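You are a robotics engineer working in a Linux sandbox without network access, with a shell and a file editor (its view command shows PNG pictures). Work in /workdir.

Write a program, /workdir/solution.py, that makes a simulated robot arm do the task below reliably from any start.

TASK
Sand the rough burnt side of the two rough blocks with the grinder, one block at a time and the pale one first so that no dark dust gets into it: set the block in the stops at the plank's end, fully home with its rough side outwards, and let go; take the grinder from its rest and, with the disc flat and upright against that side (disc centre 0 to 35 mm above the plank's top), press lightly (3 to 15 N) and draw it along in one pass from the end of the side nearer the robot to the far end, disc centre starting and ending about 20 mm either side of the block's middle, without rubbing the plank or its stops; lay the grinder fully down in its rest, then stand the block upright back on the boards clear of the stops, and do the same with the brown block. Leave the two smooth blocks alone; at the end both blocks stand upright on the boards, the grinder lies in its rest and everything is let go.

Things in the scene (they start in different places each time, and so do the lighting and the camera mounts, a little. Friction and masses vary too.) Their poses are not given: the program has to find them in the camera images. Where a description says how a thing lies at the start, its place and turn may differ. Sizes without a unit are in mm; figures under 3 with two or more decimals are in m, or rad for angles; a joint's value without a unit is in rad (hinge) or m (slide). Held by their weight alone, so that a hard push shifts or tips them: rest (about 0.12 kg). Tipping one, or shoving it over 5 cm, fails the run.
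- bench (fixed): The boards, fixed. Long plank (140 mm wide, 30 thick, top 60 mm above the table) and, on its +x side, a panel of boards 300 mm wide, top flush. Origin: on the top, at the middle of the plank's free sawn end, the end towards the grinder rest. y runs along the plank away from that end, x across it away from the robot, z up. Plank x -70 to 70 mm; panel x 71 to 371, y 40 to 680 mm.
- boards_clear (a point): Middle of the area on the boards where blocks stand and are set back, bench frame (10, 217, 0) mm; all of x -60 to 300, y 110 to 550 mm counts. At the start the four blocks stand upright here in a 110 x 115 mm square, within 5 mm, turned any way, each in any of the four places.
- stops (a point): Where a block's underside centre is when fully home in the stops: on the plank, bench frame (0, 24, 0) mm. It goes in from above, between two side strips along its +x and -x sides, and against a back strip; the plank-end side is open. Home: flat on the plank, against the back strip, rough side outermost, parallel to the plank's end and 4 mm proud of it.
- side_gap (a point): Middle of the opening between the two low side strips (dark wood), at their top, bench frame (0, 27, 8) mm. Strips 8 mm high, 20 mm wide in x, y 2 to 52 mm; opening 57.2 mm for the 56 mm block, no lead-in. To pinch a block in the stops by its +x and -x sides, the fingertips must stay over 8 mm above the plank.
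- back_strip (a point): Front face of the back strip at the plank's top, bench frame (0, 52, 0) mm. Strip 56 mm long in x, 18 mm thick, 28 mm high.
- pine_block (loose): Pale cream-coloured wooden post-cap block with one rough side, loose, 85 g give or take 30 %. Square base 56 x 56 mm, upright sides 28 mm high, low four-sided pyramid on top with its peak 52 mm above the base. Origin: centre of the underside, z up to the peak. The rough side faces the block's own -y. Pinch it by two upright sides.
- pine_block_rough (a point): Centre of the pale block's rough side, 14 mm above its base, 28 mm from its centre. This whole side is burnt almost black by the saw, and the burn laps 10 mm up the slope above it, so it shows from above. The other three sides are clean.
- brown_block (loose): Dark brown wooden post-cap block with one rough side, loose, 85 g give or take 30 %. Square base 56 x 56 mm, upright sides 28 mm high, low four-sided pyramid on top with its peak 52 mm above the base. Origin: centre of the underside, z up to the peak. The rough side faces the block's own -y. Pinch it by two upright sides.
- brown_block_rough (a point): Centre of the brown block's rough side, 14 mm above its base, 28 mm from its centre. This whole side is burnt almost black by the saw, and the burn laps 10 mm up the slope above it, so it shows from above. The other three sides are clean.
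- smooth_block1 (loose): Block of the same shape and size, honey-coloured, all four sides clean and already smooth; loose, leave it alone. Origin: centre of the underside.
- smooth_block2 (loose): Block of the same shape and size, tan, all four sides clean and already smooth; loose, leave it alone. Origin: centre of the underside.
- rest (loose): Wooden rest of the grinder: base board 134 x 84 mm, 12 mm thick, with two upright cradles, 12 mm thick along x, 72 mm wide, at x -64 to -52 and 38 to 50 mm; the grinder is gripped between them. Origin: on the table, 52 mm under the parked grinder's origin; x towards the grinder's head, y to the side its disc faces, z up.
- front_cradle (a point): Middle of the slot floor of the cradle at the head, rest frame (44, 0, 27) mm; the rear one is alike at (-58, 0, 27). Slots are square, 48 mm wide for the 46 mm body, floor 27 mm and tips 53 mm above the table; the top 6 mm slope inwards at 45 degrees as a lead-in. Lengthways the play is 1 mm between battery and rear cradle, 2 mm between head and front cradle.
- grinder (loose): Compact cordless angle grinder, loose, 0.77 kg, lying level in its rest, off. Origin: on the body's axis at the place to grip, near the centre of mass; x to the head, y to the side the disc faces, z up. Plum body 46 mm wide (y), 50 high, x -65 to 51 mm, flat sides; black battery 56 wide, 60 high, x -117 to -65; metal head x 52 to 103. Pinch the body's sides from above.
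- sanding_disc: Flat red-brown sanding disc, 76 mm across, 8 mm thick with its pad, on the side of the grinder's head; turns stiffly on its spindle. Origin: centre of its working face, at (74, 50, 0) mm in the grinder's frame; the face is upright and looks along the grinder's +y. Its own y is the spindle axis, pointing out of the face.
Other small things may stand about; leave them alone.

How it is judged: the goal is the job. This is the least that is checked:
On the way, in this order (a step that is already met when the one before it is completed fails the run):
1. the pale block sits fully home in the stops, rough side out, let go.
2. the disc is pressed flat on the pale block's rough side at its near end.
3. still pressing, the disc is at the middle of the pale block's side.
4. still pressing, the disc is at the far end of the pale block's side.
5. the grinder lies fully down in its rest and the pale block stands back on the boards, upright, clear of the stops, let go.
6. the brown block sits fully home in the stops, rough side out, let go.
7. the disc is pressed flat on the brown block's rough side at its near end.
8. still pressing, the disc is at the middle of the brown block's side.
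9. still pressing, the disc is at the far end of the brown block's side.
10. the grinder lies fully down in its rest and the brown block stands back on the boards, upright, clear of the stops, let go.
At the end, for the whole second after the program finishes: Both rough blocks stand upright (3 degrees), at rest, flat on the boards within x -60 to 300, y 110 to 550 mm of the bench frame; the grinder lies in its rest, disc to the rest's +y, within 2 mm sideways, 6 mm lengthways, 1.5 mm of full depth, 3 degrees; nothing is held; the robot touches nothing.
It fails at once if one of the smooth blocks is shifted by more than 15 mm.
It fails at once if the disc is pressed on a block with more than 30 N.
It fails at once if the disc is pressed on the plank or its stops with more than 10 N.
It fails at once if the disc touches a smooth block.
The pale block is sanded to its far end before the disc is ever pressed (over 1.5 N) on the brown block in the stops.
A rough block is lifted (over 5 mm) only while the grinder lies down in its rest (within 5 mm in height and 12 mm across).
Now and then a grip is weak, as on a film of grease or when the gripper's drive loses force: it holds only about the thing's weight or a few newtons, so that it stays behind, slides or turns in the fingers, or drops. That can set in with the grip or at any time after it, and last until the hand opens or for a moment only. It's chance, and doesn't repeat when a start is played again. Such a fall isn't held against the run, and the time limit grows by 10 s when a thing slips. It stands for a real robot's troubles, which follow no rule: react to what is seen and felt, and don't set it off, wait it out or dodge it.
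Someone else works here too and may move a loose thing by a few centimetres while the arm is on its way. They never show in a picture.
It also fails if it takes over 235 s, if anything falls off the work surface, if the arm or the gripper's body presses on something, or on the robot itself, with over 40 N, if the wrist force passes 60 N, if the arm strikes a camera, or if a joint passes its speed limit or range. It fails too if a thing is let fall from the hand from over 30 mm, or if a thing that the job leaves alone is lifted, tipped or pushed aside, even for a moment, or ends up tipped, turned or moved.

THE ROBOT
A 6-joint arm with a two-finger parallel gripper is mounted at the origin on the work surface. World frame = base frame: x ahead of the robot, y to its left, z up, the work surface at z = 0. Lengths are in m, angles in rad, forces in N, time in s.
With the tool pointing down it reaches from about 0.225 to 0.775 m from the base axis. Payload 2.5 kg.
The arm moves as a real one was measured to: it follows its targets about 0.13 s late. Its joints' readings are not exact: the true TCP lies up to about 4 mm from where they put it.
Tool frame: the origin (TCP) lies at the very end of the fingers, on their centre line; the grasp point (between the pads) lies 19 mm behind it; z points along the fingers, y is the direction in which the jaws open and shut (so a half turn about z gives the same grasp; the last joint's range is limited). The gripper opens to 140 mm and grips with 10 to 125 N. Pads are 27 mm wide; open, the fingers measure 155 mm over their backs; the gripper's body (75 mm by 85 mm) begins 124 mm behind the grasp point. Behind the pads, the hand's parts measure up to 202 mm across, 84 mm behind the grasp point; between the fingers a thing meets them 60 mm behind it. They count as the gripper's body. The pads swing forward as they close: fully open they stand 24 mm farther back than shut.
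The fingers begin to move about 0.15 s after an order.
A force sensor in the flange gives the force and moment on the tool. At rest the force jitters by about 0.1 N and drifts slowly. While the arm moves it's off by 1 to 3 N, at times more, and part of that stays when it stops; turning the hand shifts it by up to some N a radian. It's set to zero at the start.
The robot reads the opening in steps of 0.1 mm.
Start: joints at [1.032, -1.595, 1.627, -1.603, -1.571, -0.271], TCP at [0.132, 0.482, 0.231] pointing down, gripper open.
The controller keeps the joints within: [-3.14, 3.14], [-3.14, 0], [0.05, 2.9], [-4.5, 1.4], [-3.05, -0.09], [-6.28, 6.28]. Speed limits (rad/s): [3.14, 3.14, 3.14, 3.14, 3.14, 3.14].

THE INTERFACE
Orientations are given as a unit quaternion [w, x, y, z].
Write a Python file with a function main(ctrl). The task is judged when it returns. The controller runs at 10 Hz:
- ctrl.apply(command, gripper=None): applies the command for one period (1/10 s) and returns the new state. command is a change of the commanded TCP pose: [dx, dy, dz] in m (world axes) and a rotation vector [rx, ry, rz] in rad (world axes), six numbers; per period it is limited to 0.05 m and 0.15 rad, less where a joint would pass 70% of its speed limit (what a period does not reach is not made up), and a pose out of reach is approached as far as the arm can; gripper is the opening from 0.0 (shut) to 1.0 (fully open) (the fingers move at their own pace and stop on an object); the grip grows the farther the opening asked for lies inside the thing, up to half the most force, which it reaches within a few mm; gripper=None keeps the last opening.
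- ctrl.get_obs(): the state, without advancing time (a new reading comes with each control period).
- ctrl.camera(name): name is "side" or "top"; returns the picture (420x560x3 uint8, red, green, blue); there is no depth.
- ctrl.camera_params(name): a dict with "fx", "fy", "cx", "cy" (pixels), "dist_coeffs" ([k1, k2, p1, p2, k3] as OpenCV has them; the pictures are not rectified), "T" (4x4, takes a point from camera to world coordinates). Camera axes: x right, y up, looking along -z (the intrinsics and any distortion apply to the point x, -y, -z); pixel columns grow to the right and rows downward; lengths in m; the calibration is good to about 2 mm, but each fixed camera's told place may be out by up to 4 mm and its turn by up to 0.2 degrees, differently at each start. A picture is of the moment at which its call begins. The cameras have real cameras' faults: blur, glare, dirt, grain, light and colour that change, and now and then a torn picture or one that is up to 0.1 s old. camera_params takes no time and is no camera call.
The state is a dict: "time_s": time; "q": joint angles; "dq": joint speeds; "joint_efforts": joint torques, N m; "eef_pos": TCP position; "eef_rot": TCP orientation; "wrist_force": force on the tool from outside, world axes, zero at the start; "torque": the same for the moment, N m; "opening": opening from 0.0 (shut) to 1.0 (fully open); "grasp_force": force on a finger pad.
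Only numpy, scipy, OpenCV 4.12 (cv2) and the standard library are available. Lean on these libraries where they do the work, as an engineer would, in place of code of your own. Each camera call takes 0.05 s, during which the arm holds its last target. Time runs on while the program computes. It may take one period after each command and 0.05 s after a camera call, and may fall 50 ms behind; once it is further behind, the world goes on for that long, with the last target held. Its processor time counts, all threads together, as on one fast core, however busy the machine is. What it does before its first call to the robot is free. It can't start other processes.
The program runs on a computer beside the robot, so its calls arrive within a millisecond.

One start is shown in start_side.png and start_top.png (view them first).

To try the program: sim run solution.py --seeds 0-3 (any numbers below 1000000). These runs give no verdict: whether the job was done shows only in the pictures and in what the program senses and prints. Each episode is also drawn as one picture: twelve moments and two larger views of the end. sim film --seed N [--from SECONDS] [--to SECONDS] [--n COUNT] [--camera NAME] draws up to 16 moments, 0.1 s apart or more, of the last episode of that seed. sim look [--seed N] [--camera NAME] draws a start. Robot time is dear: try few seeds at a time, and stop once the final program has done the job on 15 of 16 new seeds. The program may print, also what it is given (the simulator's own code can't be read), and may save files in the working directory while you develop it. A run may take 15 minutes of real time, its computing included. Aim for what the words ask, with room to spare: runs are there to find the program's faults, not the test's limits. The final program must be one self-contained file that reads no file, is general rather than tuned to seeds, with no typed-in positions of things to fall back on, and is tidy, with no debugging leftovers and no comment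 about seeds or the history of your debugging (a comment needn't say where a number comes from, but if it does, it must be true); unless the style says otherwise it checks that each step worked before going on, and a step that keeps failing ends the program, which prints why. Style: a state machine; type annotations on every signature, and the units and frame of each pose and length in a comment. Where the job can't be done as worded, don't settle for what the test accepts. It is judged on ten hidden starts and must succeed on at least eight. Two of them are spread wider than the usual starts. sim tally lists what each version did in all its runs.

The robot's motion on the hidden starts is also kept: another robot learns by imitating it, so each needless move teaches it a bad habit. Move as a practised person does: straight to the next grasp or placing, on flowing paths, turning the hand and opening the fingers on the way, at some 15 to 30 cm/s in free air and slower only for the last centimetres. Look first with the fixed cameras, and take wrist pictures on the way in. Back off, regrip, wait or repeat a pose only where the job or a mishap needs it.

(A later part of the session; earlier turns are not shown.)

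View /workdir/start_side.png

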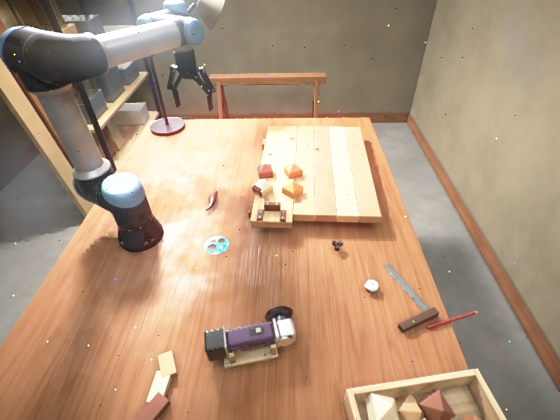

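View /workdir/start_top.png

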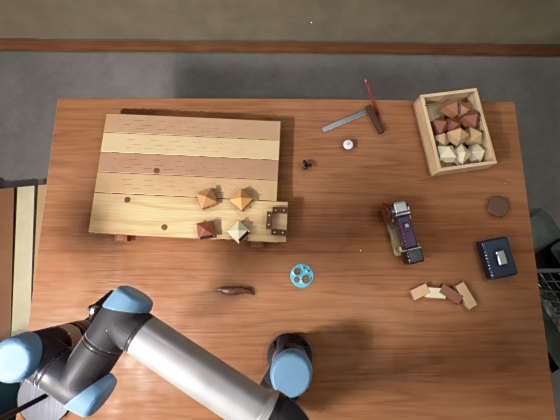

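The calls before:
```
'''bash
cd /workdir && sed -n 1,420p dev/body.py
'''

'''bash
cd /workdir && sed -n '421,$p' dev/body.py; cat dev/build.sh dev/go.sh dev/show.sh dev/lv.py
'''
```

```text


# ------------------------------------------------------------------ arm

PERIOD = 0.1  # s
FAST, LIFT, NEAR, CREEP = 0.27, 0.16, 0.05, 0.011  # m/s
TURN_SPEED = 1.4  # rad/s
STROKE = 140 * MM  # m, the jaws' full opening
SENSOR_LEVER = 0.33  # m, from the force sensor to the TCP
FIRM = 35.0  # N on a pad; a sound grip gives well over this
POINT_DOWN = turn((np.pi, 0, 0))

Leg = tuple[Array, float]  # TCP pose (world) to head for, and speed (m/s)


class State(Enum):
    SURVEY = auto()
    PICK_BLOCK = auto()
    SEAT_BLOCK = auto()
    PICK_GRINDER = auto()
    SAND = auto()
    PARK_GRINDER = auto()
    STAND_BLOCK = auto()
    CHECK_END = auto()
    RECOVER = auto()
    LOOK_AGAIN = auto()
    DONE = auto()


class Mishap(Exception):
    """A step did not work; `resume` is the state that deals with it."""

    def __init__(self, reason: str, resume: State = State.RECOVER) -> None:
        super().__init__(reason)
        self.resume = resume


class Arm:
    """Smooth, guarded motion: a lead point runs along straight legs and the TCP follows its running mean."""

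    def __init__(self, ctrl: Any) -> None:
        self.ctrl = ctrl
        self.readings = deque([ctrl.get_obs()], maxlen=4)
        self.sent = self.tcp  # commanded TCP pose, world
        self.lead = np.zeros(6)  # x, y, z (m), lean about x and y, heading (rad), world
        self.lead = self.coordinates(self.sent)
        self.trail = deque([self.lead] * 4, maxlen=4)
        self.jaws = STROKE  # m, opening asked for
        self.held_width: float | None = None  # m, opening at which the present grip closed
        self.pad_forces: list[float] = []  # N, since the present grip closed

    @property
    def obs(self) -> dict[str, Any]:
        """The latest reading."""
        return self.readings[-1]

    @property
    def tcp(self) -> Array:
        """Measured TCP pose, world."""
        out = pose(*self.obs["eef_pos"])
        out[:3, :3] = Rotation.from_quat(np.roll(self.obs["eef_rot"], -1)).as_matrix()
        return out

    @property
    def ahead(self) -> Array:
        """TCP pose (world) of the lead point, where the TCP would come to rest."""
        return self.pose_at(self.lead)

    @property
    def opening(self) -> float:
        """Measured opening (m)."""
        return self.obs["opening"] * STROKE

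    @property
    def weak(self) -> bool:
        """Whether the pads press too little to hold anything safely."""
        return self.obs["grasp_force"] < FIRM

    def wavered(self) -> bool:
        """Whether the pad force has changed since the thing left the ground, as it does when the thing slides."""
        return self.weak or np.ptp(self.pad_forces[2:] or [0]) > 0.7

    def mean(self, key: str) -> Array:
        """Mean of the last few readings of one quantity."""
        return np.mean([reading[key] for reading in self.readings], axis=0)

    def coordinates(self, tcp: Array) -> Array:
        """Lead coordinates of a TCP pose (world), turning the short way unless the last joint would run out."""
        lean = Rotation.align_vectors([tcp[:3, 2]], [[0, 0, -1]])[0].as_rotvec()
        heading = self.lead[5] + wrap(yaw_of(turn(-lean) @ tcp) - self.lead[5])
        last_joint = np.arctan2(tcp[1, 3], tcp[0, 3]) - heading
        if abs(last_joint) > 5.6:
            heading += 2 * np.pi * np.sign(last_joint)
        return np.r_[tcp[:3, 3], lean[:2], heading]

    @staticmethod
    def pose_at(coordinates: Array) -> Array:
        """TCP pose (world) of lead coordinates."""
        x, y, z, lean_x, lean_y, heading = coordinates
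        return pose(x, y, z) @ turn((lean_x, lean_y, 0)) @ pose(yaw=heading) @ POINT_DOWN

    def effort(self, tcp: Array) -> float:
        """Cost (rad) of turning the hand to a TCP pose (world), with a bias against winding up the last joint."""
        heading = self.coordinates(tcp)[5]
        return abs(heading - self.lead[5]) + max(0.0, abs(np.arctan2(tcp[1, 3], tcp[0, 3]) - heading) - 2.4) * 2

    def tick(self) -> None:
        """Run one control period, watching the grip and the wrist force."""
        self.trail.append(self.lead)
        target = self.pose_at(np.mean(self.trail, axis=0))
        self.readings.append(self.ctrl.apply(offset(self.sent, target), self.jaws / STROKE))
        self.sent = target
        self.pad_forces.append(self.obs["grasp_force"])
        if self.held_width is not None and self.opening < self.held_width - 7 * MM:
            self.held_width = None
            raise Mishap("it slid out of the fingers")

    def aim(self, tcp: Array) -> None:
        """Make a TCP pose (world) the next period's target, without smoothing."""
        self.lead = self.coordinates(tcp)
        self.trail.extend([self.lead] * len(self.trail))

    def halt(self) -> None:
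        """Take the target back to where the TCP is."""
        self.aim(self.tcp)

    def move(self, legs: Sequence[Leg], until: Callable[[], bool] | None = None, stop: bool = False,
             mind_grip: bool = False) -> bool:
        """Run along the legs, flowing into the next move unless `stop`; True if `until` ended it early."""
        points = []
        for target, speed in legs:
            start, goal = points[-1] if points else self.lead, self.coordinates(target)
            seconds = max(np.linalg.norm((goal - start)[:3]) / speed, np.linalg.norm((goal - start)[3:]) / TURN_SPEED)
            points += list(np.linspace(start, goal, int(np.ceil(seconds / PERIOD - 0.05)) + 1)[1:])
        if stop:
            points += [points[-1] if points else self.lead] * (len(self.trail) - 1)
        for self.lead in points:
            before = np.linalg.norm(self.obs["wrist_force"])
            self.tick()
            if until is not None and until():
                self.halt()
                return True
            if np.linalg.norm(self.obs["wrist_force"]) > max(28.0, before):
                self.halt()
                raise Mishap("the hand ran into something")
            if mind_grip and self.wavered():
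                raise Mishap("it slipped between the pads")
        return False

    def side_gauge(self, direction: Array) -> Callable[[], float]:
        """Gauge of the force (N) that from now on opposes a level world direction, read from the quieter moment."""
        axis, zero = np.cross(direction, [0, 0, 1]), self.mean("torque")
        return lambda: float((zero - self.obs["torque"]) @ axis / (-SENSOR_LEVER * self.tcp[2, 2]))

    def lift_gauge(self) -> Callable[[], float]:
        """Gauge of the upward force (N) that is added from now on."""
        zero = self.mean("wrist_force")[2]
        return lambda: float(self.obs["wrist_force"][2] - zero)

    def grip(self, width: float, square: float) -> None:
        """Close firmly on a thing of a width (m); an opening (m) below `square` shows it lies flat on the pads."""
        for attempt in range(3):
            if attempt:  # close again off centre, so that one pad sweeps a thing square that friction held askew
                self.lead = self.coordinates(self.ahead @ pose(y=(4 if attempt == 1 else -6) * MM))
                self.release(width + 22 * MM)
            self.jaws = width - 14 * MM
            for _ in range(8):
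                before = self.opening
                self.tick()
                if before < width + 5 * MM and abs(self.opening - before) < 0.5 * MM:
                    break
            if self.opening < width - 7 * MM:
                raise Mishap("the fingers closed on nothing")
            if not self.weak and self.opening < square:
                break
            dbg('regrip', round(self.opening / MM, 1), self.obs["grasp_force"])
        if self.weak or self.opening > width + 3 * MM:
            raise Mishap(f"no sound grip: {self.opening / MM:.0f} mm, {self.obs['grasp_force']:.0f} N")
        self.held_width, self.pad_forces = self.opening, []

    def release(self, opening: float) -> None:
        """Open to the given width (m) and wait until the pads are clear."""
        self.held_width, self.jaws = None, opening
        for _ in range(10):
            self.tick()
            if self.opening > opening - 12 * MM:
                return
        raise Mishap("the fingers did not open")

    def free_mask(self, camera: Camera) -> Array:
        """Picture that is 0 where the arm or the hand may show and 1 elsewhere."""
        q, up = self.obs["q"], np.array([0, 0, 1.0])
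        out, left = pose(yaw=q[0])[:3, :2].T
        shoulder = 0.1625 * up  # joint centres and link radii in m, world
        elbow = shoulder + 0.425 * (np.cos(q[1]) * out - np.sin(q[1]) * up)
        wrist = elbow + 0.3922 * (np.cos(q[1] + q[2]) * out - np.sin(q[1] + q[2]) * up)
        palm, flange = carry(self.tcp, np.array([[0, 0, -0.16], [0, 0, -0.37]]))
        links = [(shoulder + 0.138 * left, elbow + 0.138 * left, 0.065), (elbow, wrist, 0.055),
                 (wrist, wrist + 0.1333 * left, 0.06), (wrist + 0.1333 * left, flange, 0.06), (flange, palm, 0.05)]
        mask = np.ones((420, 560), np.uint8)
        for a, b, radius in links:
            ends = np.rint(camera.project(np.array([a, b]))).astype(int).tolist()
            nearest = min(np.linalg.norm(a - camera.eye), np.linalg.norm(b - camera.eye))
            cv2.line(mask, *ends, 0, int(2 * radius * camera.matrix[0, 0] / nearest))
        gap = self.opening / MM / 2
        for side in (-1, 1):  # pad and linkage of each finger, mm in the tool frame
            pad = box((-15, 15), (side * gap, side * (gap + 14)), (0, -75))
            linkage = np.vstack([box((-18, 18), (side * gap, side * (gap + 30)), (-75,)),
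                                 box((-22, 22), (0, side * (gap + 40)), (-115,)),
                                 box((-35, 35), (0, side * 60), (-170,))])
            for part in (pad, linkage):
                outline = np.rint(camera.project(carry(self.tcp, part * MM))).astype(np.int32)
                cv2.fillConvexPoly(mask, cv2.convexHull(outline), 0)
        return mask.astype(np.float32)


# ------------------------------------------------------------------ the job

# m: a thing's width, the most that the opening reads when it is gripped square, and the opening to pass around it
BLOCK_WIDTH, BLOCK_SQUARE, BLOCK_JAWS = 56 * MM, 53.35 * MM, 80 * MM
GRINDER_WIDTH, GRINDER_SQUARE, GRINDER_JAWS = 46 * MM, 45.45 * MM, 76 * MM
DISC = pose(74 * MM, 50 * MM)  # centre of the working face, grinder frame
UNDERSIDE = np.array([0, 0, -25 * MM])  # m, grinder frame: where its body meets the cradles
PLAY_MIDDLE = np.array([-0.4 * MM, 0.0])  # m, rest frame: middle of the parked grinder's play
BLOCK_MIDDLE = pose(z=20 * MM)  # block frame
HOME = pose(y=24 * MM)  # a seated block, bench frame
LOOKOUT = np.array([0.22, 0.27, 0.22])  # m, world: with the TCP here the arm hides nothing from the cameras
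HOVER_Z = BOARDS_Z + 90 * MM  # m, world: TCP of the empty hand on its way
BLOCK_CARRY_Z = BOARDS_Z + 66 * MM  # m, world: lowest point of a carried block, above the other blocks' peaks
GRINDER_CARRY_Z = 66 * MM  # m, world: lowest point of the carried grinder, above the cradles
FAR_STRIP_X = 28.6 * MM  # m, bench frame: inner face of the side strip away from the robot
STRIP_HEIGHT = 8 * MM  # m above the plank
TIP = 8 * DEG  # rad: a block goes in tipped this much, so that one lower edge finds the far strip
DISC_HEIGHT = 25 * MM  # m above the plank: the grinder then clears the cradles even where its rest stands close
HALF_PASS = 20 * MM  # m, either side of the block's middle
PASS_SPEED = 0.018  # m/s
PRESS = 8.0  # N
STIFFNESS = 7000.0  # N/m, of the arm sideways
MAX_MISHAPS = 5  # per state and block


@dataclass(eq=False)
class Block:
    name: str
    place: Array  # world pose; -y is the rough side
    first_place: Array  # world pose at the start
    side_is_clear: bool = True  # whether the pictures left no doubt about the rough side
    sanded: bool = False


class Job:
    """The state machine. Each state's method does one step, checks it and returns the next state."""

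    def __init__(self, ctrl: Any) -> None:
        self.ctrl = ctrl
        self.cameras = {name: Camera(ctrl.camera_params(name)) for name in ("top", "side")}
        self.arm = Arm(ctrl)
        self.first_views: list[View] = []
        self.bench = self.grinder = self.rest = np.eye(4)  # world poses; the rest's is that of a grinder lying in it
        self.blocks: list[Block] = []  # the pale one, the brown one, then the smooth ones
        self.block = Block("", np.eye(4), np.eye(4))  # the one being worked on
        self.held = BLOCK  # what the hand holds or last held
        self.in_hand = np.eye(4)  # its pose, tool frame
        self.shaky = False  # it may have shifted from that pose, so it is put down slowly
        self.face_y = -4 * MM  # m, bench frame: a seated block's rough side, as drawn and later as felt
        self.doubt = 7 * MM  # m, how far cameras and arm may disagree about the stops; less once they have been felt
        self.aligned = False  # whether the cameras' error along the plank has been taken out
        self.unsure = False  # something went wrong, so the known poses need a fresh look
        self.just_looked = False  # the known poses come from such a look

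    def run(self) -> None:
        """Step through the states until the job is done or one step keeps failing."""
        steps = {State.SURVEY: self.survey, State.PICK_BLOCK: self.pick_block, State.SEAT_BLOCK: self.seat_block,
                 State.PICK_GRINDER: self.pick_grinder, State.SAND: self.sand, State.PARK_GRINDER: self.park_grinder,
                 State.STAND_BLOCK: self.stand_block, State.CHECK_END: self.check_end, State.RECOVER: self.recover,
                 State.LOOK_AGAIN: self.look_again}
        state, mishaps = State.SURVEY, []
        while state is not State.DONE:
            dbg(state.name)
            try:
                following = steps[state]()
            except Mishap as mishap:
                self.report(f"{state.name}: {mishap}")
                mishaps.append((state, self.block))
                if mishaps.count(mishaps[-1]) == MAX_MISHAPS:
                    self.report(f"giving up, {state.name} has failed {MAX_MISHAPS} times")
                    return
                following = State.SURVEY if state is State.SURVEY else mishap.resume
                if state in (State.SEAT_BLOCK, State.STAND_BLOCK):  # note where the thing was when it went wrong
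                    self.block.place = self.arm.tcp @ self.in_hand
                elif state in (State.SAND, State.PARK_GRINDER):
                    self.grinder = self.arm.tcp @ self.in_hand
            self.just_looked = state is State.LOOK_AGAIN
            state = following
        self.report("done: both blocks stand on the boards and the grinder lies in its rest")

    def report(self, text: str) -> None:
        """Print a line with the time."""
        print(f"{self.arm.obs['time_s']:5.1f} s  {text}")

    def plan(self) -> State:
        """The step that the scene calls for when the hand is empty."""
        if self.unsure:
            return State.LOOK_AGAIN
        if not self.is_parked():
            return State.PICK_GRINDER
        for block in self.blocks[:2]:
            if not (block.sanded and self.is_stood(block.place)):
                self.block = block
                return State.PICK_GRINDER if self.is_home(block.place) and not block.sanded else State.PICK_BLOCK
        return State.CHECK_END

    def is_home(self, place: Array) -> bool:
        """Whether a block at this world pose sits in the stops, rough side out."""
        return apart(place, self.bench @ HOME) < 0.1 * MM and skew(place, self.bench) < DEG

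    def is_stood(self, place: Array) -> bool:
        """Whether a block at this world pose stands upright in the clear area of the boards."""
        x, y, z = carry(np.linalg.inv(self.bench), place[:3, 3]) / MM
        return -52 < x < 292 and 118 < y < 542 and abs(z) < 4 and tilt(place) < 3 * DEG

    def is_parked(self) -> bool:
        """Whether the grinder lies down in its rest."""
        return apart(self.grinder, self.rest) < MM and skew(self.grinder, self.rest) < DEG

    def others(self, block: Block) -> list[Array]:
        """World poses of all blocks but one."""
        return [other.place for other in self.blocks if other is not block]

    # -------------------------------------------------------------- looking

    def look(self, names: Sequence[str] = ("top", "side"), frames: int = 1) -> list[View]:
        """Fresh views; several frames are averaged against grain."""
        pictures = [[self.ctrl.camera(name) for name in names] for _ in range(frames)]
        return [View(self.cameras[name], picture, self.arm.free_mask(self.cameras[name]))
                for name, picture in zip(names, np.mean(pictures, axis=0, dtype=np.float32))]

    def follow(self, views: Sequence[View], shape: Shape, place: Array, others: Sequence[Array] = ()) -> Array:
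        """A standing thing's world pose: the known one itself, unless the pictures clearly show that it has moved."""
        here = support(views, shape, place)
        for merit, fit in search(views, shape, [spun(place, np.arange(-32, 33, 8))], 68 * MM, 4):
            if all(apart(fit, other) > 45 * MM for other in others):
                moved = apart(fit, place) > 10 * MM or skew(fit, place) > 12 * DEG
                clear = merit > max(0.2, 0.35 * in_sight(views, shape, fit), 1.3 * here)
                dbg('follow', round(here, 2), round(merit, 2), round(in_sight(views, shape, place), 2), off(place, fit), 'MOVED' * int(moved and clear))
                return settle(views, shape, fit) if moved and clear else place
        return place

    def confirm(self, views: Sequence[View], shape: Shape, place: Array, name: str) -> None:
        """Raise a mishap if a thing that should show at a world pose does not."""
        visible = in_sight(views, shape, place)
        if visible > 0.5 and support(views, shape, place) < 0.24 * visible and not self.just_looked:
            raise Mishap(f"the {name} is not where it was")

    def track(self, shape: Shape, place: Array, name: str, others: Sequence[Array] = ()) -> Array:
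        """World pose of the thing that the hand is nearing; if someone has moved it, stop and measure it afresh."""
        views = self.look(("side",))
        if tilt(place) < DEG and self.follow(views, shape, place, others) is not place:
            self.report(f"the {name} has been moved")
            self.arm.move([], stop=True)
            views = self.look(frames=2)
            place = self.follow(views, shape, place, others)
        self.confirm(views, shape, place, name)
        return place

    def see_rough_side(self, views: Sequence[View], block: Block, place: Array) -> None:
        """Set a block's world pose to the one of a pose's four look-alikes whose -y side is burnt."""
        options = sides(place)
        burns = [burn(views, option) for option in options]
        block.place = options[int(np.argmax(burns))]
        block.side_is_clear = np.diff(np.sort(burns))[-1] > 0.18
        dbg('burn', block.name, np.round(burns, 2))

    def see_grinder_in_hand(self, views: Sequence[View]) -> None:
        """Update the grinder's pose in the hand if it has plainly slid or turned between the pads."""
        expected = self.arm.tcp @ self.in_hand
        give = freedom((20, 0, 20), (0, 0.3, 0), expected)
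        fit = refine(views, GRINDER, expected, give)
        guesses = [expected @ turn((0, pitch * DEG, 0)) for pitch in range(-54, 55, 6)]
        merit, best = search(views, GRINDER, [guesses], 36 * MM, 2, give, expected[:3, [0, 2]].T)[0]
        dbg('in hand', self.shaky, score(views, GRINDER, fit).round(2), off(expected, fit), round(merit, 2), off(expected, best))
        if merit > score(views, GRINDER, fit)[0] + 0.04:
            fit = refine(views, GRINDER, best, give)
        along, _, up = carry(np.linalg.inv(expected), fit[:3, 3])
        # Relative to what camera error can explain. One camera cannot tell up from away, but things only slide down.
        change = max(abs(along) / (3.5 * MM), -up / (9 * MM), skew(fit, expected) / (4 * DEG))
        if merit > 0.25 and change > (0.6 if self.shaky else 1.0):
            dbg('in-hand pose changed', off(expected, fit))
            self.in_hand, self.shaky = np.linalg.inv(self.arm.tcp) @ raised(fit, -max(up, 0.0)), True

    def align_on_grinder(self, views: Sequence[View]) -> None:
        """The jaws centre the grinder, so where it shows sideways of them is the cameras' error: take that out."""
        expected = self.arm.tcp @ self.in_hand
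        merit, seen = search(views, GRINDER, [[expected]], 12 * MM, 1, SHIFT)[0]
        sideways = expected[:3, 1]
        dbg('align', round(merit, 2), off(expected, seen))
        if merit > 0.3:
            self.shift_scene(sideways * (offset(seen, expected)[:3] @ sideways))
            self.aligned = True

    def came_along(self) -> bool:
        """Whether the grinder shows in the rising hand rather than in its rest; a picture may be a little old."""
        views = self.look(("side",))
        risen = (self.arm.tcp @ self.in_hand)[2, 3] - self.rest[2, 3]
        left, lifted = (score(views, GRINDER, self.rest, box((0,), (-2 * MM, 0, 2 * MM), heights)).max()
                        for heights in ((0,), risen - np.arange(0, 13, 3) * MM))
        dbg('lift', round(risen / MM), round(left, 2), round(lifted, 2))
        return lifted > left - 0.05

    def block_merit(self, block: Block, merit: float, fit: Array) -> float:
        """A fit's score (world pose), less where a block could not lie so or where its edges were there before."""
        middle = fit @ BLOCK_MIDDLE
        nearest = min(apart(middle, other @ BLOCK_MIDDLE) for other in self.others(block))
        sunk = BENCH.gap(self.bench, carry(fit, np.vstack([BLOCK.corners, BLOCK_MIDDLE[:3, 3]]))) < -5 * MM
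        level = tilt(fit) < 0.01 * DEG
        propped = nearest < 75 * MM or apart(fit, self.bench @ HOME) < 75 * MM or fit[2, 3] < BOARDS_Z - 15 * MM
        if sunk or nearest < 42 * MM or not (level or propped or tilt(fit) > 60 * DEG):
            return 0.0
        if apart(fit, block.first_place) > 15 * MM:
            merit -= 0.5 * max(0.0, score(self.first_views, BLOCK, fit)[0] - 0.1)
```

```text
        return merit + 0.04 * level

    def find_block(self, views: Sequence[View], block: Block) -> Array:
        """World pose of a block around where it was last known: standing, tilted or toppled, on boards or table."""
        last = pose(*block.place[:2, 3], yaw=yaw_of(block.place))
        standing = spun(last, np.arange(0, 90, 11.25))
        # Degrees of tilt: on a side strip, on the back strip, lying on a side, lying on a slope.
        fallen = [posture for angle in (12, 27, 90, 139.4)
                  for posture in spun(last @ turn((angle * DEG, 0, 0)), np.arange(0, 360, 12))]
        for ticks, enough in (((-0.06, 0.06), 0.4), ((-0.18, -0.06, 0.06, 0.18), 0.26)):  # near first, then wider
            fits = []
            for postures, give in ((standing, LEVEL), (fallen, LOOSE)):
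                groups = [[moved_to(BLOCK.set_on(posture, height) @ BLOCK_MIDDLE, last[:2, 3] + shift)
                           @ np.linalg.inv(BLOCK_MIDDLE) for posture in postures]
                          for shift in itertools.product(ticks, ticks) for height in (BOARDS_Z, 0.0)]
                fits += [(self.block_merit(block, *found), found[1], give)
                         for found in search(views, BLOCK, groups, 60 * MM, 6 * len(ticks), give)]
            merit, fit, give = max(fits, key=lambda item: item[0])
            dbg('found block', round(merit, 2), off(self.bench, fit), round(tilt(fit) / DEG))
            if merit > enough:
                return settle(views, BLOCK, fit, give)
        raise Mishap(f"the {block.name} block is not to be seen")

    def find_grinder(self, views: Sequence[View]) -> Array:
        """World pose of the grinder near where it was last known, in its rest, on top of it or on the table."""
        last = pose(*self.grinder[:2, 3], yaw=yaw_of(self.grinder))
        headings = spun(last, np.arange(-40, 41, 8))
        postures = ((0, 0, 14), (0, 0, 35), (10, 0, 0), (-20, 0, 5), (0, 18, 5), (0, -18, 5))  # roll, pitch, mm up
        groups = [[GRINDER.set_on(heading @ turn((roll * DEG, pitch * DEG, 0)), height * MM) for heading in headings]
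                  for roll, pitch, height in postures]
        fits = [settle(views, GRINDER, search(views, GRINDER, [group], 100 * MM, 1, LOOSE)[0][1], LOOSE)
                for group in groups]
        best = max(fits, key=lambda fit: score(views, GRINDER, fit)[0])
        dbg('found grinder', score(views, GRINDER, best).round(2), off(self.rest, best))
        if score(views, GRINDER, best)[0] < 0.28:
            raise Mishap("the grinder is not to be seen")
        return best

    def see_grinder_again(self, views: Sequence[View]) -> None:
        """Update the world poses of the grinder and its rest after a mishap."""
        parked = self.follow(views, PARKED, self.rest)
        if self.held is BLOCK and self.is_parked() and support(views, PARKED, parked) > 0.3:
            self.grinder = self.rest = parked
            return
        fit = self.find_grinder(views)
        parked = settle(views, PARKED, pose(*fit[:2, 3], PARKED_Z, yaw_of(fit)))
        as_parked = abs(fit[2, 0]) < np.sin(4 * DEG) and abs(fit[2, 3] - PARKED_Z) < 8 * MM  # only the rest holds it so
        if as_parked or score(views, GRINDER, parked)[0] > score(views, GRINDER, fit)[0] - 0.02:
            self.grinder = self.rest = parked
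        else:
            self.grinder, self.rest = fit, self.follow(views, REST, self.rest)

    def see_block_again(self, views: Sequence[View], block: Block) -> None:
        """Update a rough block's world pose after a mishap."""
        known, place = block.place, self.find_block(views, block)
        stayed = apart(place, known) < 20 * MM and tilt(place) < 20 * DEG
        if stayed and self.is_home(known) and apart(place, known) < 7 * MM:
            place = known  # it was felt home, which is more exact
        block.place = min(sides(place), key=lambda side: skew(side, known))
        if not block.sanded:
            most_alike = block.place
            self.see_rough_side(views, block, place)
            if stayed and not block.side_is_clear:
                block.place = most_alike

    def shift_scene(self, shift: Array) -> None:
        """Correct the cameras, and all that is known only through them, by a shift (m, world)."""
        move = pose(*shift)
        self.bench = move @ self.bench
        if self.held is not GRINDER:
            self.grinder, self.rest = move @ self.grinder, move @ self.rest
        for thing in [*self.cameras.values(), *self.blocks]:
            thing.place = move @ thing.place

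    # -------------------------------------------------------------- handling

    def hand_for(self, place: Array) -> Array:
        """TCP pose (world) that puts the held thing at a world pose."""
        return place @ np.linalg.inv(self.in_hand)

    def carried(self, tcp: Array) -> Array:
        """A TCP pose (world) moved straight up or down to where the held thing is at its carrying height."""
        height = BLOCK_CARRY_Z if self.held is BLOCK else GRINDER_CARRY_Z
        return self.hand_for(self.held.set_on(tcp @ self.in_hand, height))

    def room(self, tcp: Array, jaws: float, obstacles: Sequence[tuple[Shape, Array]]) -> float:
        """Least gap (m) between the pads, at a TCP pose (world) and an opening (m), and shapes or the table."""
        sideways = [side * (jaws / 2 / MM + depth) for side in (-1, 1) for depth in (0, 9)]
        pads = carry(tcp, box(np.linspace(-13.5, 13.5, 5), sideways, np.linspace(-3, -75, 7)) * MM)
        return min([pads[:, 2].min()] + [shape.gap(place, pads) for shape, place in obstacles])

    def block_grasp(self) -> tuple[Array, float]:
        """TCP pose (world) and opening (m) for the block: by its +x and -x sides unless something is in the way."""
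        obstacles = [(BENCH, self.bench), (PARKED, self.rest)] + [(BLOCK, p) for p in self.others(self.block)]
        options = []
        for side in sides(self.block.place)[:2]:
            tcp = side @ pose(z=13 * MM) @ pose(yaw=np.pi / 2) @ POINT_DOWN
            if abs(tcp[2, 1]) > 0.6:
                continue
            if tilt(side) > 40 * DEG:  # toppled: lean the hand only part of the way, so that it can right the block
                lean = np.arctan2(tcp[2, 0], -tcp[2, 2])
                tcp = side @ pose(z=15 * MM) @ pose(yaw=np.pi / 2) @ POINT_DOWN
                tcp = tcp @ turn((0, -(lean - np.sign(lean) * 38 * DEG), 0))
            options += [(tcp, jaws) for jaws in (BLOCK_JAWS, BLOCK_WIDTH + 12 * MM)]
        if not options:
            raise Mishap("the block lies so that it cannot be pinched")
        return max(options, key=lambda option: min(self.room(*option, obstacles), 3 * MM))

    def grinder_grasp(self) -> tuple[Array, float]:
        """TCP pose (world) and opening (m) for the grinder: as deep on its body as there is room for."""
        if tilt(self.grinder) > 55 * DEG:
            raise Mishap("the grinder lies on its side")
        obstacles = [(BENCH, self.bench), (REST, self.rest)] + [(BLOCK, block.place) for block in self.blocks]
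        options = [(self.grinder @ pose(x * MM, 0, -depth * MM) @ POINT_DOWN, jaws)
                   for x in (0, -15, 15) for jaws in (GRINDER_JAWS, GRINDER_WIDTH + 18 * MM)
                   for depth in (22, 14, 6, 0)]
        return max(options, key=lambda option: min(self.room(*option, obstacles), 7 * MM))

    def reach(self, grasp: Callable[[], tuple[Array, float]], check: Callable[[], None], gently: bool) -> None:
        """Bring the open hand to a grasp, with a last look on the way in that may still change that grasp."""
        arm = self.arm
        planned, jaws = grasp()
        tcp = min((planned, planned @ pose(yaw=np.pi)), key=lambda option: skew(option, arm.ahead))
        if apart(tcp, arm.ahead) < 15 * MM and skew(tcp, arm.ahead) < 5 * DEG:  # the fingers are around it already
            arm.move([(tcp, 0.03)], stop=True)
            return
        if arm.lead[2] < HOVER_Z - 50 * MM:
            arm.move([(raised(arm.ahead, HOVER_Z - arm.lead[2]), FAST)])
        arm.jaws = jaws
        for attempt in range(3):
            tcp = min((planned, planned @ pose(yaw=np.pi)), key=arm.effort)
            close_by = tcp @ pose(z=-62 * MM)
            over = raised(close_by, 0.0 if attempt else max(0.0, HOVER_Z - close_by[2, 3]))
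            arm.move([(over, FAST), (close_by, LIFT)], stop=attempt > 0)
            check()
            before, (planned, arm.jaws) = planned, grasp()
            if np.allclose(before, planned):
                break
        else:
            raise Mishap("it keeps moving")
        pushed = arm.lift_gauge()
        speeds = (0.03, 0.02) if gently else (0.07 if attempt else 0.13, NEAR)
        if arm.move([(tcp @ pose(z=-9 * MM), speeds[0]), (tcp, speeds[1])], lambda: pushed() > 7, stop=True):
            raise Mishap("a finger landed on something")

    def take(self, shape: Shape, place: Array, width: float, square: float) -> Array:
        """Grip a thing at a world pose (widths in m, as for Arm.grip); returns its world pose between the pads."""
        arm = self.arm
        self.held, self.in_hand, self.shaky = shape, np.linalg.inv(arm.ahead) @ place, False
        arm.grip(width, square)
        # The closing pads swing forward and push the hand up a little.
        self.in_hand = pose(z=arm.tcp[2, 3] - arm.ahead[2, 3]) @ self.in_hand
        return raised(arm.ahead @ self.in_hand, arm.tcp[2, 3] - arm.ahead[2, 3])

    def lift_off(self, speed: float, resume: State, came_along: Callable[[], bool] = lambda: True) -> None:
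        """Lift the held thing (m/s) to its carrying height; if it slides, set it back and let go for a new grip."""
        arm = self.arm
        gripped = arm.ahead
        if arm.move([(self.carried(gripped), speed)], arm.wavered) or not came_along():
            arm.halt()
            landed = arm.lift_gauge()
            arm.move([(gripped, 0.014)], lambda: landed() > (10 if self.held is GRINDER else 5), stop=True)
            arm.release(GRINDER_JAWS if self.held is GRINDER else BLOCK_JAWS)
            raise Mishap("it slid between the pads as it was lifted", resume)

    def way_off_cradle(self, zero_force: Array, zero_moment: Array) -> Array:
        """Shift (m, rest frame) that frees a grinder caught on a cradle, from where the wrist feels the touch."""
        arm, axes = self.arm, self.rest[:3, :3]
        arm.move([(raised(arm.tcp, -0.6 * MM), CREEP)], stop=True)
        for _ in arm.readings.copy():
            arm.tick()
        force = (arm.mean("wrist_force") - zero_force) @ axes
        lever = (carry(arm.tcp, np.array([0, 0, -SENSOR_LEVER])) - carry(arm.tcp @ self.in_hand, UNDERSIDE)) @ axes
        moment = (arm.mean("torque") - zero_moment) @ axes + np.cross(lever, force)
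        x, y = np.array([-moment[1], moment[0]]) / max(force[2], 3.0)  # m from the middle of the underside
        dbg('caught', force.round(1), round(x / MM), round(y / MM))
        # Battery or head on a cradle: move that end outwards. Body on a cradle's tip: move away from the tip.
        return 2 * MM * np.array([np.sign(x) * (abs(x) > 25 * MM), -np.sign(y) * (abs(y) > 12 * MM)])

    def free_spot(self, near: Array) -> Array:
        """Point (m, world) on the boards' clear area near another, with room all round for block and fingers."""
        leaning = -self.in_hand[2, 2] < np.cos(20 * DEG)  # the hand needs more room, and the block may roll upright
        border = 30 * leaning
        spots = carry(self.bench, box(np.arange(border - 20, 261 - border, 10),
                                      np.arange(150 + border, 511 - border, 10), (0,)) * MM)
        paths = np.linspace(near[:2], spots[:, :2], 12)
        gaps = np.min([np.linalg.norm(paths - other[:2, 3], axis=2) for other in self.others(self.block)], axis=0)
        over_others = gaps[2:].min(axis=0) < 60 * MM
        merit = 20 * np.minimum(gaps[-1], 150 * MM if leaning else 100 * MM) - 80 * MM * over_others
        return spots[np.argmax(merit - np.linalg.norm(spots - near, axis=1))]

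    # -------------------------------------------------------------- states

    def survey(self) -> State:
        """Find the bench, the grinder and the four blocks, searching the table ahead of the arm."""
        views = self.first_views = self.look(frames=2)
        tiles = [(x, y) for x in np.arange(0.32, 0.72, 0.12) for y in np.arange(-0.48, 0.3, 0.12)]
        groups = [spun(pose(x, y, BOARDS_Z), np.arange(-20, 21, 8)) for x, y in tiles if y > -0.3]
        merit, bench = search(views, PLANK_END, groups, 60 * MM, 6)[0]
        if merit < 0.33:
            raise Mishap("the stops are not to be seen")
        bench = refine(views, BENCH, bench)
        # The cameras' told places differ by a few mm: make them agree on the bench.
        fits = [search([view], PLANK_END, [[bench]], 12 * MM, 1, SHIFT)[0][1] for view in views]
        fits = [refine([view], BENCH, refine([view], BENCH, fit)) for view, fit in zip(views, fits)]
        self.bench = nudged(fits[0], offset(*fits) / 2)
        for view, fit in zip(views, fits):
            view.camera.place = pose(*offset(fit, self.bench)[:3]) @ view.camera.place

        groups = [spun(pose(x, y, PARKED_Z), np.arange(-35, 36, 7)) for x, y in tiles if y < bench[1, 3]]
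        merit, place = search(views, PARKED, groups, 60 * MM, 4)[0]
        if merit < 0.3:
            raise Mishap("the grinder is not to be seen")
        self.grinder = self.rest = settle(views, PARKED, place)

        groups = [spun(self.bench @ pose(x, y), np.arange(0, 90, 11.25))
                  for x in np.arange(-0.02, 0.33, 0.11) for y in np.arange(0.13, 0.55, 0.11)]
        places: list[Array] = []
        for merit, place in search(views, BLOCK, groups, 56 * MM, 10):
            if merit > 0.25 and len(places) < 4 and all(apart(place, other) > 50 * MM for other in places):
                places.append(settle(views, BLOCK, place))
        if len(places) < 4:
            raise Mishap(f"only {len(places)} blocks are to be seen")
        tints = np.array([tint(views, place) for place in places])
        pale, brown = int(np.argmax(tints @ [-1, 1, 1])), int(np.argmax(tints @ [1, -2, 0]))
        if pale == brown:
            raise Mishap("the blocks' colours cannot be told apart")
        order = [pale, brown] + [i for i in range(4) if i not in (pale, brown)]
        self.blocks = [Block(name, places[i], places[i])
                       for name, i in zip(("pale", "brown", "smooth", "smooth"), order)]
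        for block in self.blocks[:2]:
            self.see_rough_side(views, block, block.place)
        return self.plan()

    def pick_block(self) -> State:
        """Pinch the block; one that is not held fit for the stops is first stood on a free spot."""
        block = self.block

        def check() -> None:
            block.place = self.track(BLOCK, block.place, f"{block.name} block", self.others(block))

        standing = tilt(block.place) < DEG and abs(block.place[2, 3] - BOARDS_Z) < MM
< truncated lines 243-256 >
...# The cameras' error enters twice: in where the stops are and in where the block sits between the pads.
        short = 8 * MM + self.doubt * np.linalg.norm(along - self.block.place[:3, 1])  # m, to the back strip at first
        edge_z = 5 * MM  # m above the plank: the lower edge while it feels for the strip

        def tipped(gap: float, height: float) -> Array:
            """TCP pose (world) with the block's lower edge a gap (m) from the far strip and a height (m) up."""
            edge = self.bench @ pose(FAR_STRIP_X - gap, HOME[1, 3] - short, height)
            return self.hand_for(edge @ turn((0, TIP, 0)) @ pose(x=-BLOCK_WIDTH / 2))

        def level(y: float, height: float) -> Array:
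            """TCP pose (world) with the block level between the strips, y and height (m) from home."""
            return self.hand_for(self.bench @ HOME @ pose(0.2 * MM, y, height))

        start = tipped(self.doubt, edge_z)
        arm.move([(self.carried(start), FAST), (raised(start, 24 * MM), LIFT), (raised(start, 8 * MM), 0.08)],
                 mind_grip=True)
        landed = arm.lift_gauge()
        if arm.move([(start, 0.02)], lambda: landed() > 6, mind_grip=True):
            raise Mishap("the block landed on the stops")
        pushed, zero = arm.side_gauge(across), arm.mean("torque")[2]
        if not arm.move([(tipped(-12 * MM, edge_z), CREEP)], lambda: pushed() > 1.2 or landed() > 5, stop=True):
            raise Mishap("the side strip was not felt")
        if landed() > 3.5 + 0.5 * pushed():
            raise Mishap("the block landed on the stops")
        overhang = (STRIP_HEIGHT - edge_z) * np.tan(TIP)  # m, of the side over its lower edge, at the strip's top
        found = offset(tipped(overhang, edge_z), arm.tcp)[:3] @ across
        dbg('strip', round(found / MM, 1), round(pushed(), 1), round(landed(), 1))
        self.shift_scene(found * across)

        if arm.move([(level(1.5 * MM - short, 1.5 * MM), 0.015)], lambda: landed() > 9):
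            raise Mishap("the block jammed between the strips")
        pushed = arm.side_gauge(along)
        if not arm.move([(level(24 * MM, 1.2 * MM), 0.014)], lambda: pushed() > 2.5 or landed() > 9, stop=True):
            raise Mishap("the back strip was not felt")
        home = offset(level(0, 0), arm.tcp)[:3] @ along + 0.25 * MM
        dbg('back', round(home / MM, 1), round(short / MM, 1), round(pushed(), 1))
        if not arm.move([(level(home, -3 * MM), 0.006)], lambda: landed() > 4, stop=True):
            raise Mishap("the plank was not felt")
        dbg('plank', off(level(home, 0), arm.tcp), round(pushed(), 1), round(arm.obs["torque"][2] - zero, 2))
        wedged = abs(arm.obs["torque"][2] - zero) > 0.22
        if wedged or arm.weak or abs(arm.tcp[2, 3] - level(0, 0)[2, 3]) > 1.5 * MM:
            raise Mishap("the block is not flat and square in the stops")
        arm.release(BLOCK_JAWS)
        self.block.place = self.bench @ HOME
        if not self.block.side_is_clear:  # the burn should now face the side camera
            views = self.look(("side",))
            self.unsure = burn(views, search(views, BLOCK, [[self.block.place]], 12 * MM, 1, SHIFT)[0][1]) < 0.25
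            dbg('side check', self.unsure)
        return self.plan()

    def pick_grinder(self) -> State:
        """Pinch the grinder's body, lift it and see that it comes along."""
        parked = self.is_parked()

        def check() -> None:
            if parked:
                self.grinder = self.rest = self.track(PARKED, self.grinder, "grinder")

        self.reach(self.grinder_grasp, check, gently=not parked)
        self.grinder = self.take(GRINDER, self.grinder, GRINDER_WIDTH, GRINDER_SQUARE if parked else STROKE)
        if not parked:
            self.shaky = self.unsure = True
            return State.PARK_GRINDER
        self.rest = self.grinder
        self.lift_off(0.11, State.PICK_GRINDER, self.came_along)
        return State.SAND

    def sand(self) -> State:
        """Carry the grinder to the block, press the disc on its near end and draw it to the far end."""
        arm, along = self.arm, self.bench[:3, 1]

        def disc_at(x: float, depth: float) -> Array:
            """TCP pose (world) with the disc x (m) along the block's side and a depth (m) past its face."""
            return self.hand_for(self.bench @ pose(x, self.face_y + depth, DISC_HEIGHT) @ np.linalg.inv(DISC))

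        short = 2 * self.doubt + MM  # m, from the disc to the block at first
        arm.move([(self.carried(disc_at(-HALF_PASS, -short - 12 * MM)), FAST), (disc_at(-HALF_PASS, -short), 0.07)],
                 stop=True, mind_grip=True)
        views = self.look(("side",))
        if not self.aligned:
            self.align_on_grinder(views)
        self.see_grinder_in_hand(views)
        if self.shaky:
            arm.move([(disc_at(-HALF_PASS, -short), NEAR)], stop=True)
        pressed = arm.side_gauge(along)
        legs = [(disc_at(-HALF_PASS, self.doubt + 5 * MM), CREEP)]
        if self.aligned and offset(arm.ahead, disc_at(-HALF_PASS, -6 * MM))[:3] @ along > 2 * MM:
            legs.insert(0, (disc_at(-HALF_PASS, -6 * MM), 0.025))
        if not arm.move(legs, lambda: pressed() > 1.5, stop=True):
            raise Mishap("the disc did not meet the block")
        face = offset(disc_at(-HALF_PASS, 0), arm.tcp)[:3] @ along
        dbg('face', round(face / MM, 1), round(pressed(), 1))

        depth, forces = face + PRESS / STIFFNESS, []
        arm.aim(disc_at(-HALF_PASS, depth))
        stroke = np.linspace(-HALF_PASS, HALF_PASS, round(2 * HALF_PASS / PASS_SPEED / PERIOD) + 1)
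        for x in np.pad(stroke, (4, 5), mode="edge"):
            arm.lead = arm.coordinates(disc_at(x, depth))
            arm.tick()
            forces.append(pressed())
            if len(forces) > 2:
                depth += 0.22 * (PRESS - forces[-1]) / STIFFNESS
            if arm.weak or abs(depth - face) > 4 * MM or forces[-1] > 18:
                raise Mishap("the disc does not bear on the block as it should")
        dbg('pass', np.round(forces, 1).tolist(), round((depth - face) / MM, 1))
        views, disc = self.look(), self.in_hand @ DISC
        self.see_grinder_in_hand(views[1:])
        if apart(disc, self.in_hand @ DISC) > 9 * MM or not 3.5 < min(forces[2:]) <= max(forces[2:]) < 14.5:
            raise Mishap("the pass was uneven")
        self.block.sanded = True
        self.face_y, self.doubt = self.face_y + face, 2.5 * MM
        self.report(f"{self.block.name} block sanded with {min(forces[2:]):.1f} to {max(forces[2:]):.1f} N")
        self.rest = self.follow(views, REST, self.rest)
        for block in self.blocks:
            if block is not self.block:
                block.place = self.follow(views, BLOCK, block.place, self.others(block))
        return State.PARK_GRINDER

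    def park_grinder(self) -> State:
        """Carry the grinder back and lower it into the cradles until they take its weight."""
        arm = self.arm
        trim = PLAY_MIDDLE.copy()  # m, rest frame: where the grinder is aimed

        def over_rest(height: float) -> Array:
            """TCP pose (world) with the grinder a height (m) above its place in the rest."""
            return self.hand_for(self.rest @ pose(*trim, height))

        at_block = apart(arm.ahead @ self.in_hand @ DISC, self.bench) < 70 * MM
        arm.move([(pose(*(-14 * MM * at_block * self.bench[:3, 1])) @ self.carried(arm.ahead), 0.09)])
        arm.pad_forces.clear()  # the pressing itself changed them
        arm.move([(self.carried(over_rest(0)), FAST)])
        self.shaky |= arm.wavered()
        arm.move([] if self.shaky else [(over_rest(39 * MM), 0.07)], stop=True)
        views = self.look(("side",))
        self.see_grinder_in_hand(views)
        if self.unsure:
            merit, seen = search(views, REST, [spun(self.rest, np.arange(-24, 25, 6))], 60 * MM, 3)[0]
            seen = settle(views, REST, seen)
            dbg('rest', round(merit, 2), off(self.rest, seen))
            knocked = apart(seen, self.rest) > (6 if self.aligned else 11) * MM or skew(seen, self.rest) > 4 * DEG
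            if merit > 0.25 and knocked:
                self.rest = seen
        if self.shaky:
            arm.move([(self.carried(over_rest(0)), NEAR), (over_rest(39 * MM), NEAR)], stop=True)
        for _ in range(6):
            zero_force, zero_moment, landed = arm.mean("wrist_force"), arm.mean("torque"), arm.lift_gauge()
            speeds = (0.015, 0.015) if self.shaky else (0.022, 0.032)
            arm.move([(over_rest(22 * MM), speeds[0]), (over_rest(8 * MM), speeds[1]), (over_rest(1.5 * MM), 0.013),
                      (over_rest(-(8 if arm.weak else 16) * MM), 0.007)], lambda: landed() > 8.5, stop=True)
            height = arm.tcp[2, 3] - over_rest(0)[2, 3]
            dbg('parked', off(over_rest(0), arm.tcp), round(landed(), 1))
            if height < 14 * MM:  # the cradles' tips stop it at 20 mm or more
                break
            self.shaky = True
            trim += self.way_off_cradle(zero_force, zero_moment)
            arm.move([(raised(arm.ahead, 5 * MM), NEAR), (over_rest(height + 4 * MM), 0.02)], stop=True)
        else:
            self.unsure = True
            raise Mishap("the grinder keeps catching on the cradles")
        self.unsure |= abs(height) > 6 * MM
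        arm.release(GRINDER_JAWS)
        self.grinder = self.rest = self.rest @ pose(*(trim - PLAY_MIDDLE))
        return self.plan()

    def stand_block(self) -> State:
        """Stand the held block on a free part of the boards."""
        arm = self.arm
        spot = self.free_spot(arm.ahead[:3, 3])
        lean = np.arctan2(self.in_hand[0, 2], -self.in_hand[2, 2])  # rad about the jaws' axis, to make it upright
        radial = np.arctan2(spot[1], spot[0])  # a leaning hand leans across this direction, where the arm has room
        headings = [arm.lead[5]] if abs(lean) < 20 * DEG else [radial - np.pi / 2, radial + np.pi / 2]
        hand = min((pose(yaw=heading) @ POINT_DOWN @ turn((0, np.clip(lean, -52 * DEG, 52 * DEG), 0))
                    for heading in headings), key=arm.effort)
        place = BLOCK.set_on(moved_to(hand @ self.in_hand, spot), BOARDS_Z)
        down = self.hand_for(place)
        arm.move([(self.carried(arm.ahead), 0.12), (self.carried(down), FAST), (raised(down, 24 * MM), LIFT)])
        self.shaky |= arm.wavered()
        arm.move([(raised(down, 15 * MM if self.shaky else 7 * MM), 0.08)])
        self.shaky |= arm.wavered()
        landed = arm.lift_gauge()
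        # A weak grip lets the block ride up the pads unfelt, so the way down is cut short before the tips land.
        lowest = -10 * MM if self.unsure and not arm.weak else -3 * MM
        felt = arm.move([(raised(down, 1.2 * MM), 0.013 if self.shaky else 0.02), (raised(down, lowest), 0.006)],
                        lambda: landed() > 4.5, stop=True)
        dbg('stood', off(down, arm.tcp), round(landed(), 1))
        self.unsure |= apart(arm.tcp, down) > 6 * MM or not (felt or arm.wavered())
        arm.release(BLOCK_JAWS)
        self.block.place = place
        return self.plan()

    def check_end(self) -> State:
        """Lift the hand clear and see that the blocks and the grinder are where they were left."""
        if not self.just_looked:
            self.arm.move([(raised(self.arm.ahead, 110 * MM), 0.2)], stop=True)
            views = self.look()
            self.confirm(views, PARKED, self.rest, "grinder")
            for block in self.blocks[:2]:
                self.confirm(views, BLOCK, block.place, f"{block.name} block")
        return State.DONE

    def recover(self) -> State:
        """Come to a stop; put down whatever is still held, or else open the hand for a fresh look."""
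        arm, self.shaky = self.arm, True
        if arm.held_width is None:
            self.unsure = True
            arm.move([], stop=True)
            arm.release(max(arm.opening, BLOCK_WIDTH + 12 * MM))
            return State.LOOK_AGAIN
        self.unsure |= not arm.wavered()  # a slip explains the mishap; anything else needs a look
        if self.held is BLOCK:
            return State.STAND_BLOCK
        if not arm.weak:
            arm.move([], stop=True)
            self.see_grinder_in_hand(self.look(("side",)))
        return State.PARK_GRINDER

    def look_again(self) -> State:
        """Take the arm out of the cameras' way and find the grinder and the rough blocks afresh."""
        arm = self.arm
        clear = arm.ahead @ pose(z=-50 * MM) if arm.lead[2] < HOVER_Z - 20 * MM else arm.ahead
        arm.move([(clear, LIFT), (raised(clear, max(0.0, HOVER_Z + 20 * MM - clear[2, 3])), FAST),
                  (pose(*LOOKOUT, arm.lead[5]) @ POINT_DOWN, FAST)], stop=True)
        views = self.look(frames=2)

        self.see_grinder_again(views)
        for block in self.blocks:
            if block is not self.block:
                block.place = self.follow(views, BLOCK, block.place, self.others(block))
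        for block in self.blocks[:2]:
            if block is self.block or support(views, BLOCK, block.place) < 0.2:
                self.see_block_again(views, block)
        self.unsure = False
        return self.plan()


def main(ctrl: Any) -> None:
    """Sand the pale block, then the brown one."""
    Job(ctrl).run()
cd /workdir; cat dev/vis.py dev/body.py | grep -v '^ *dbg(' > solution.py; python3 -c "import ast;ast.parse(open('solution.py').read())"
cd /workdir; cat dev/vis.py dev/body.py dev/faults.py dev/wrap.py > dev/run.py; sim run dev/run.py --seeds $1 | grep -v drawn
grep -v -E "burn|follow.*\] $|printed|in hand|^ +[0-9.]* ?[A-Z_]+$|plank|lift | pass " dev/out.txt | cut -c1-200
import sys,pickle; sys.path.insert(0,'dev')
from run import *
from t1 import draw
class Fake:
    def __init__(s,o): s.o=o
    def get_obs(s): return s.o
def loadlog(n): return pickle.load(open('logs/%s.pkl'%n,'rb'))
def view(L,k):
    n,im,o,st=L['pics'][k]
    c=Camera(L['params'][n]); c.place=st['cam']; a=Arm(Fake(o))
    return View(c,im,a.free_mask(c)),a,st
def tile(L,k,hw=64,hh=56,s=3,ctr=None):
    v,a,st=view(L,k)
    it=[(BLOCK,b,(255,0,0)) for b in st['blocks'][:2]]+[(REST,st['rest'],(255,255,0)),(GRINDER,a.tcp@st['in_hand'] if 40<a.opening/MM<48 else st['grinder'],(0,255,0))]
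    e=v.free-cv2.erode(v.free,np.ones((2,2))); v.rgb[e>0]=v.rgb[e>0]*.5+(120,0,0)
    p=a.tcp[:3,3].copy(); p[2]=.09
    im=draw(v,it,p if ctr is None else ctr,hw,hh,s); cv2.putText(im,'%d %s %.1f'%(k,L['pics'][k][0],a.obs['time_s']),(3,15),0,.5,(0,255,255)); return im
def sheet(T,n=4):
    while len(T)%n: T.append(T[0]*0)
    cv2.imwrite('pics/z.png',np.vstack([np.hstack(T[i:i+n]) for i in range(0,len(T),n)]))
if __name__=='__main__':
    T=[]
    for n in sys.argv[1:]:
        n,_,r=n.partition(':'); L=loadlog(n)
        ks=eval(r) if r else range(4,len(L['pics']))
        T+=[tile(L,k) for k in ks]
    sheet(T)
```

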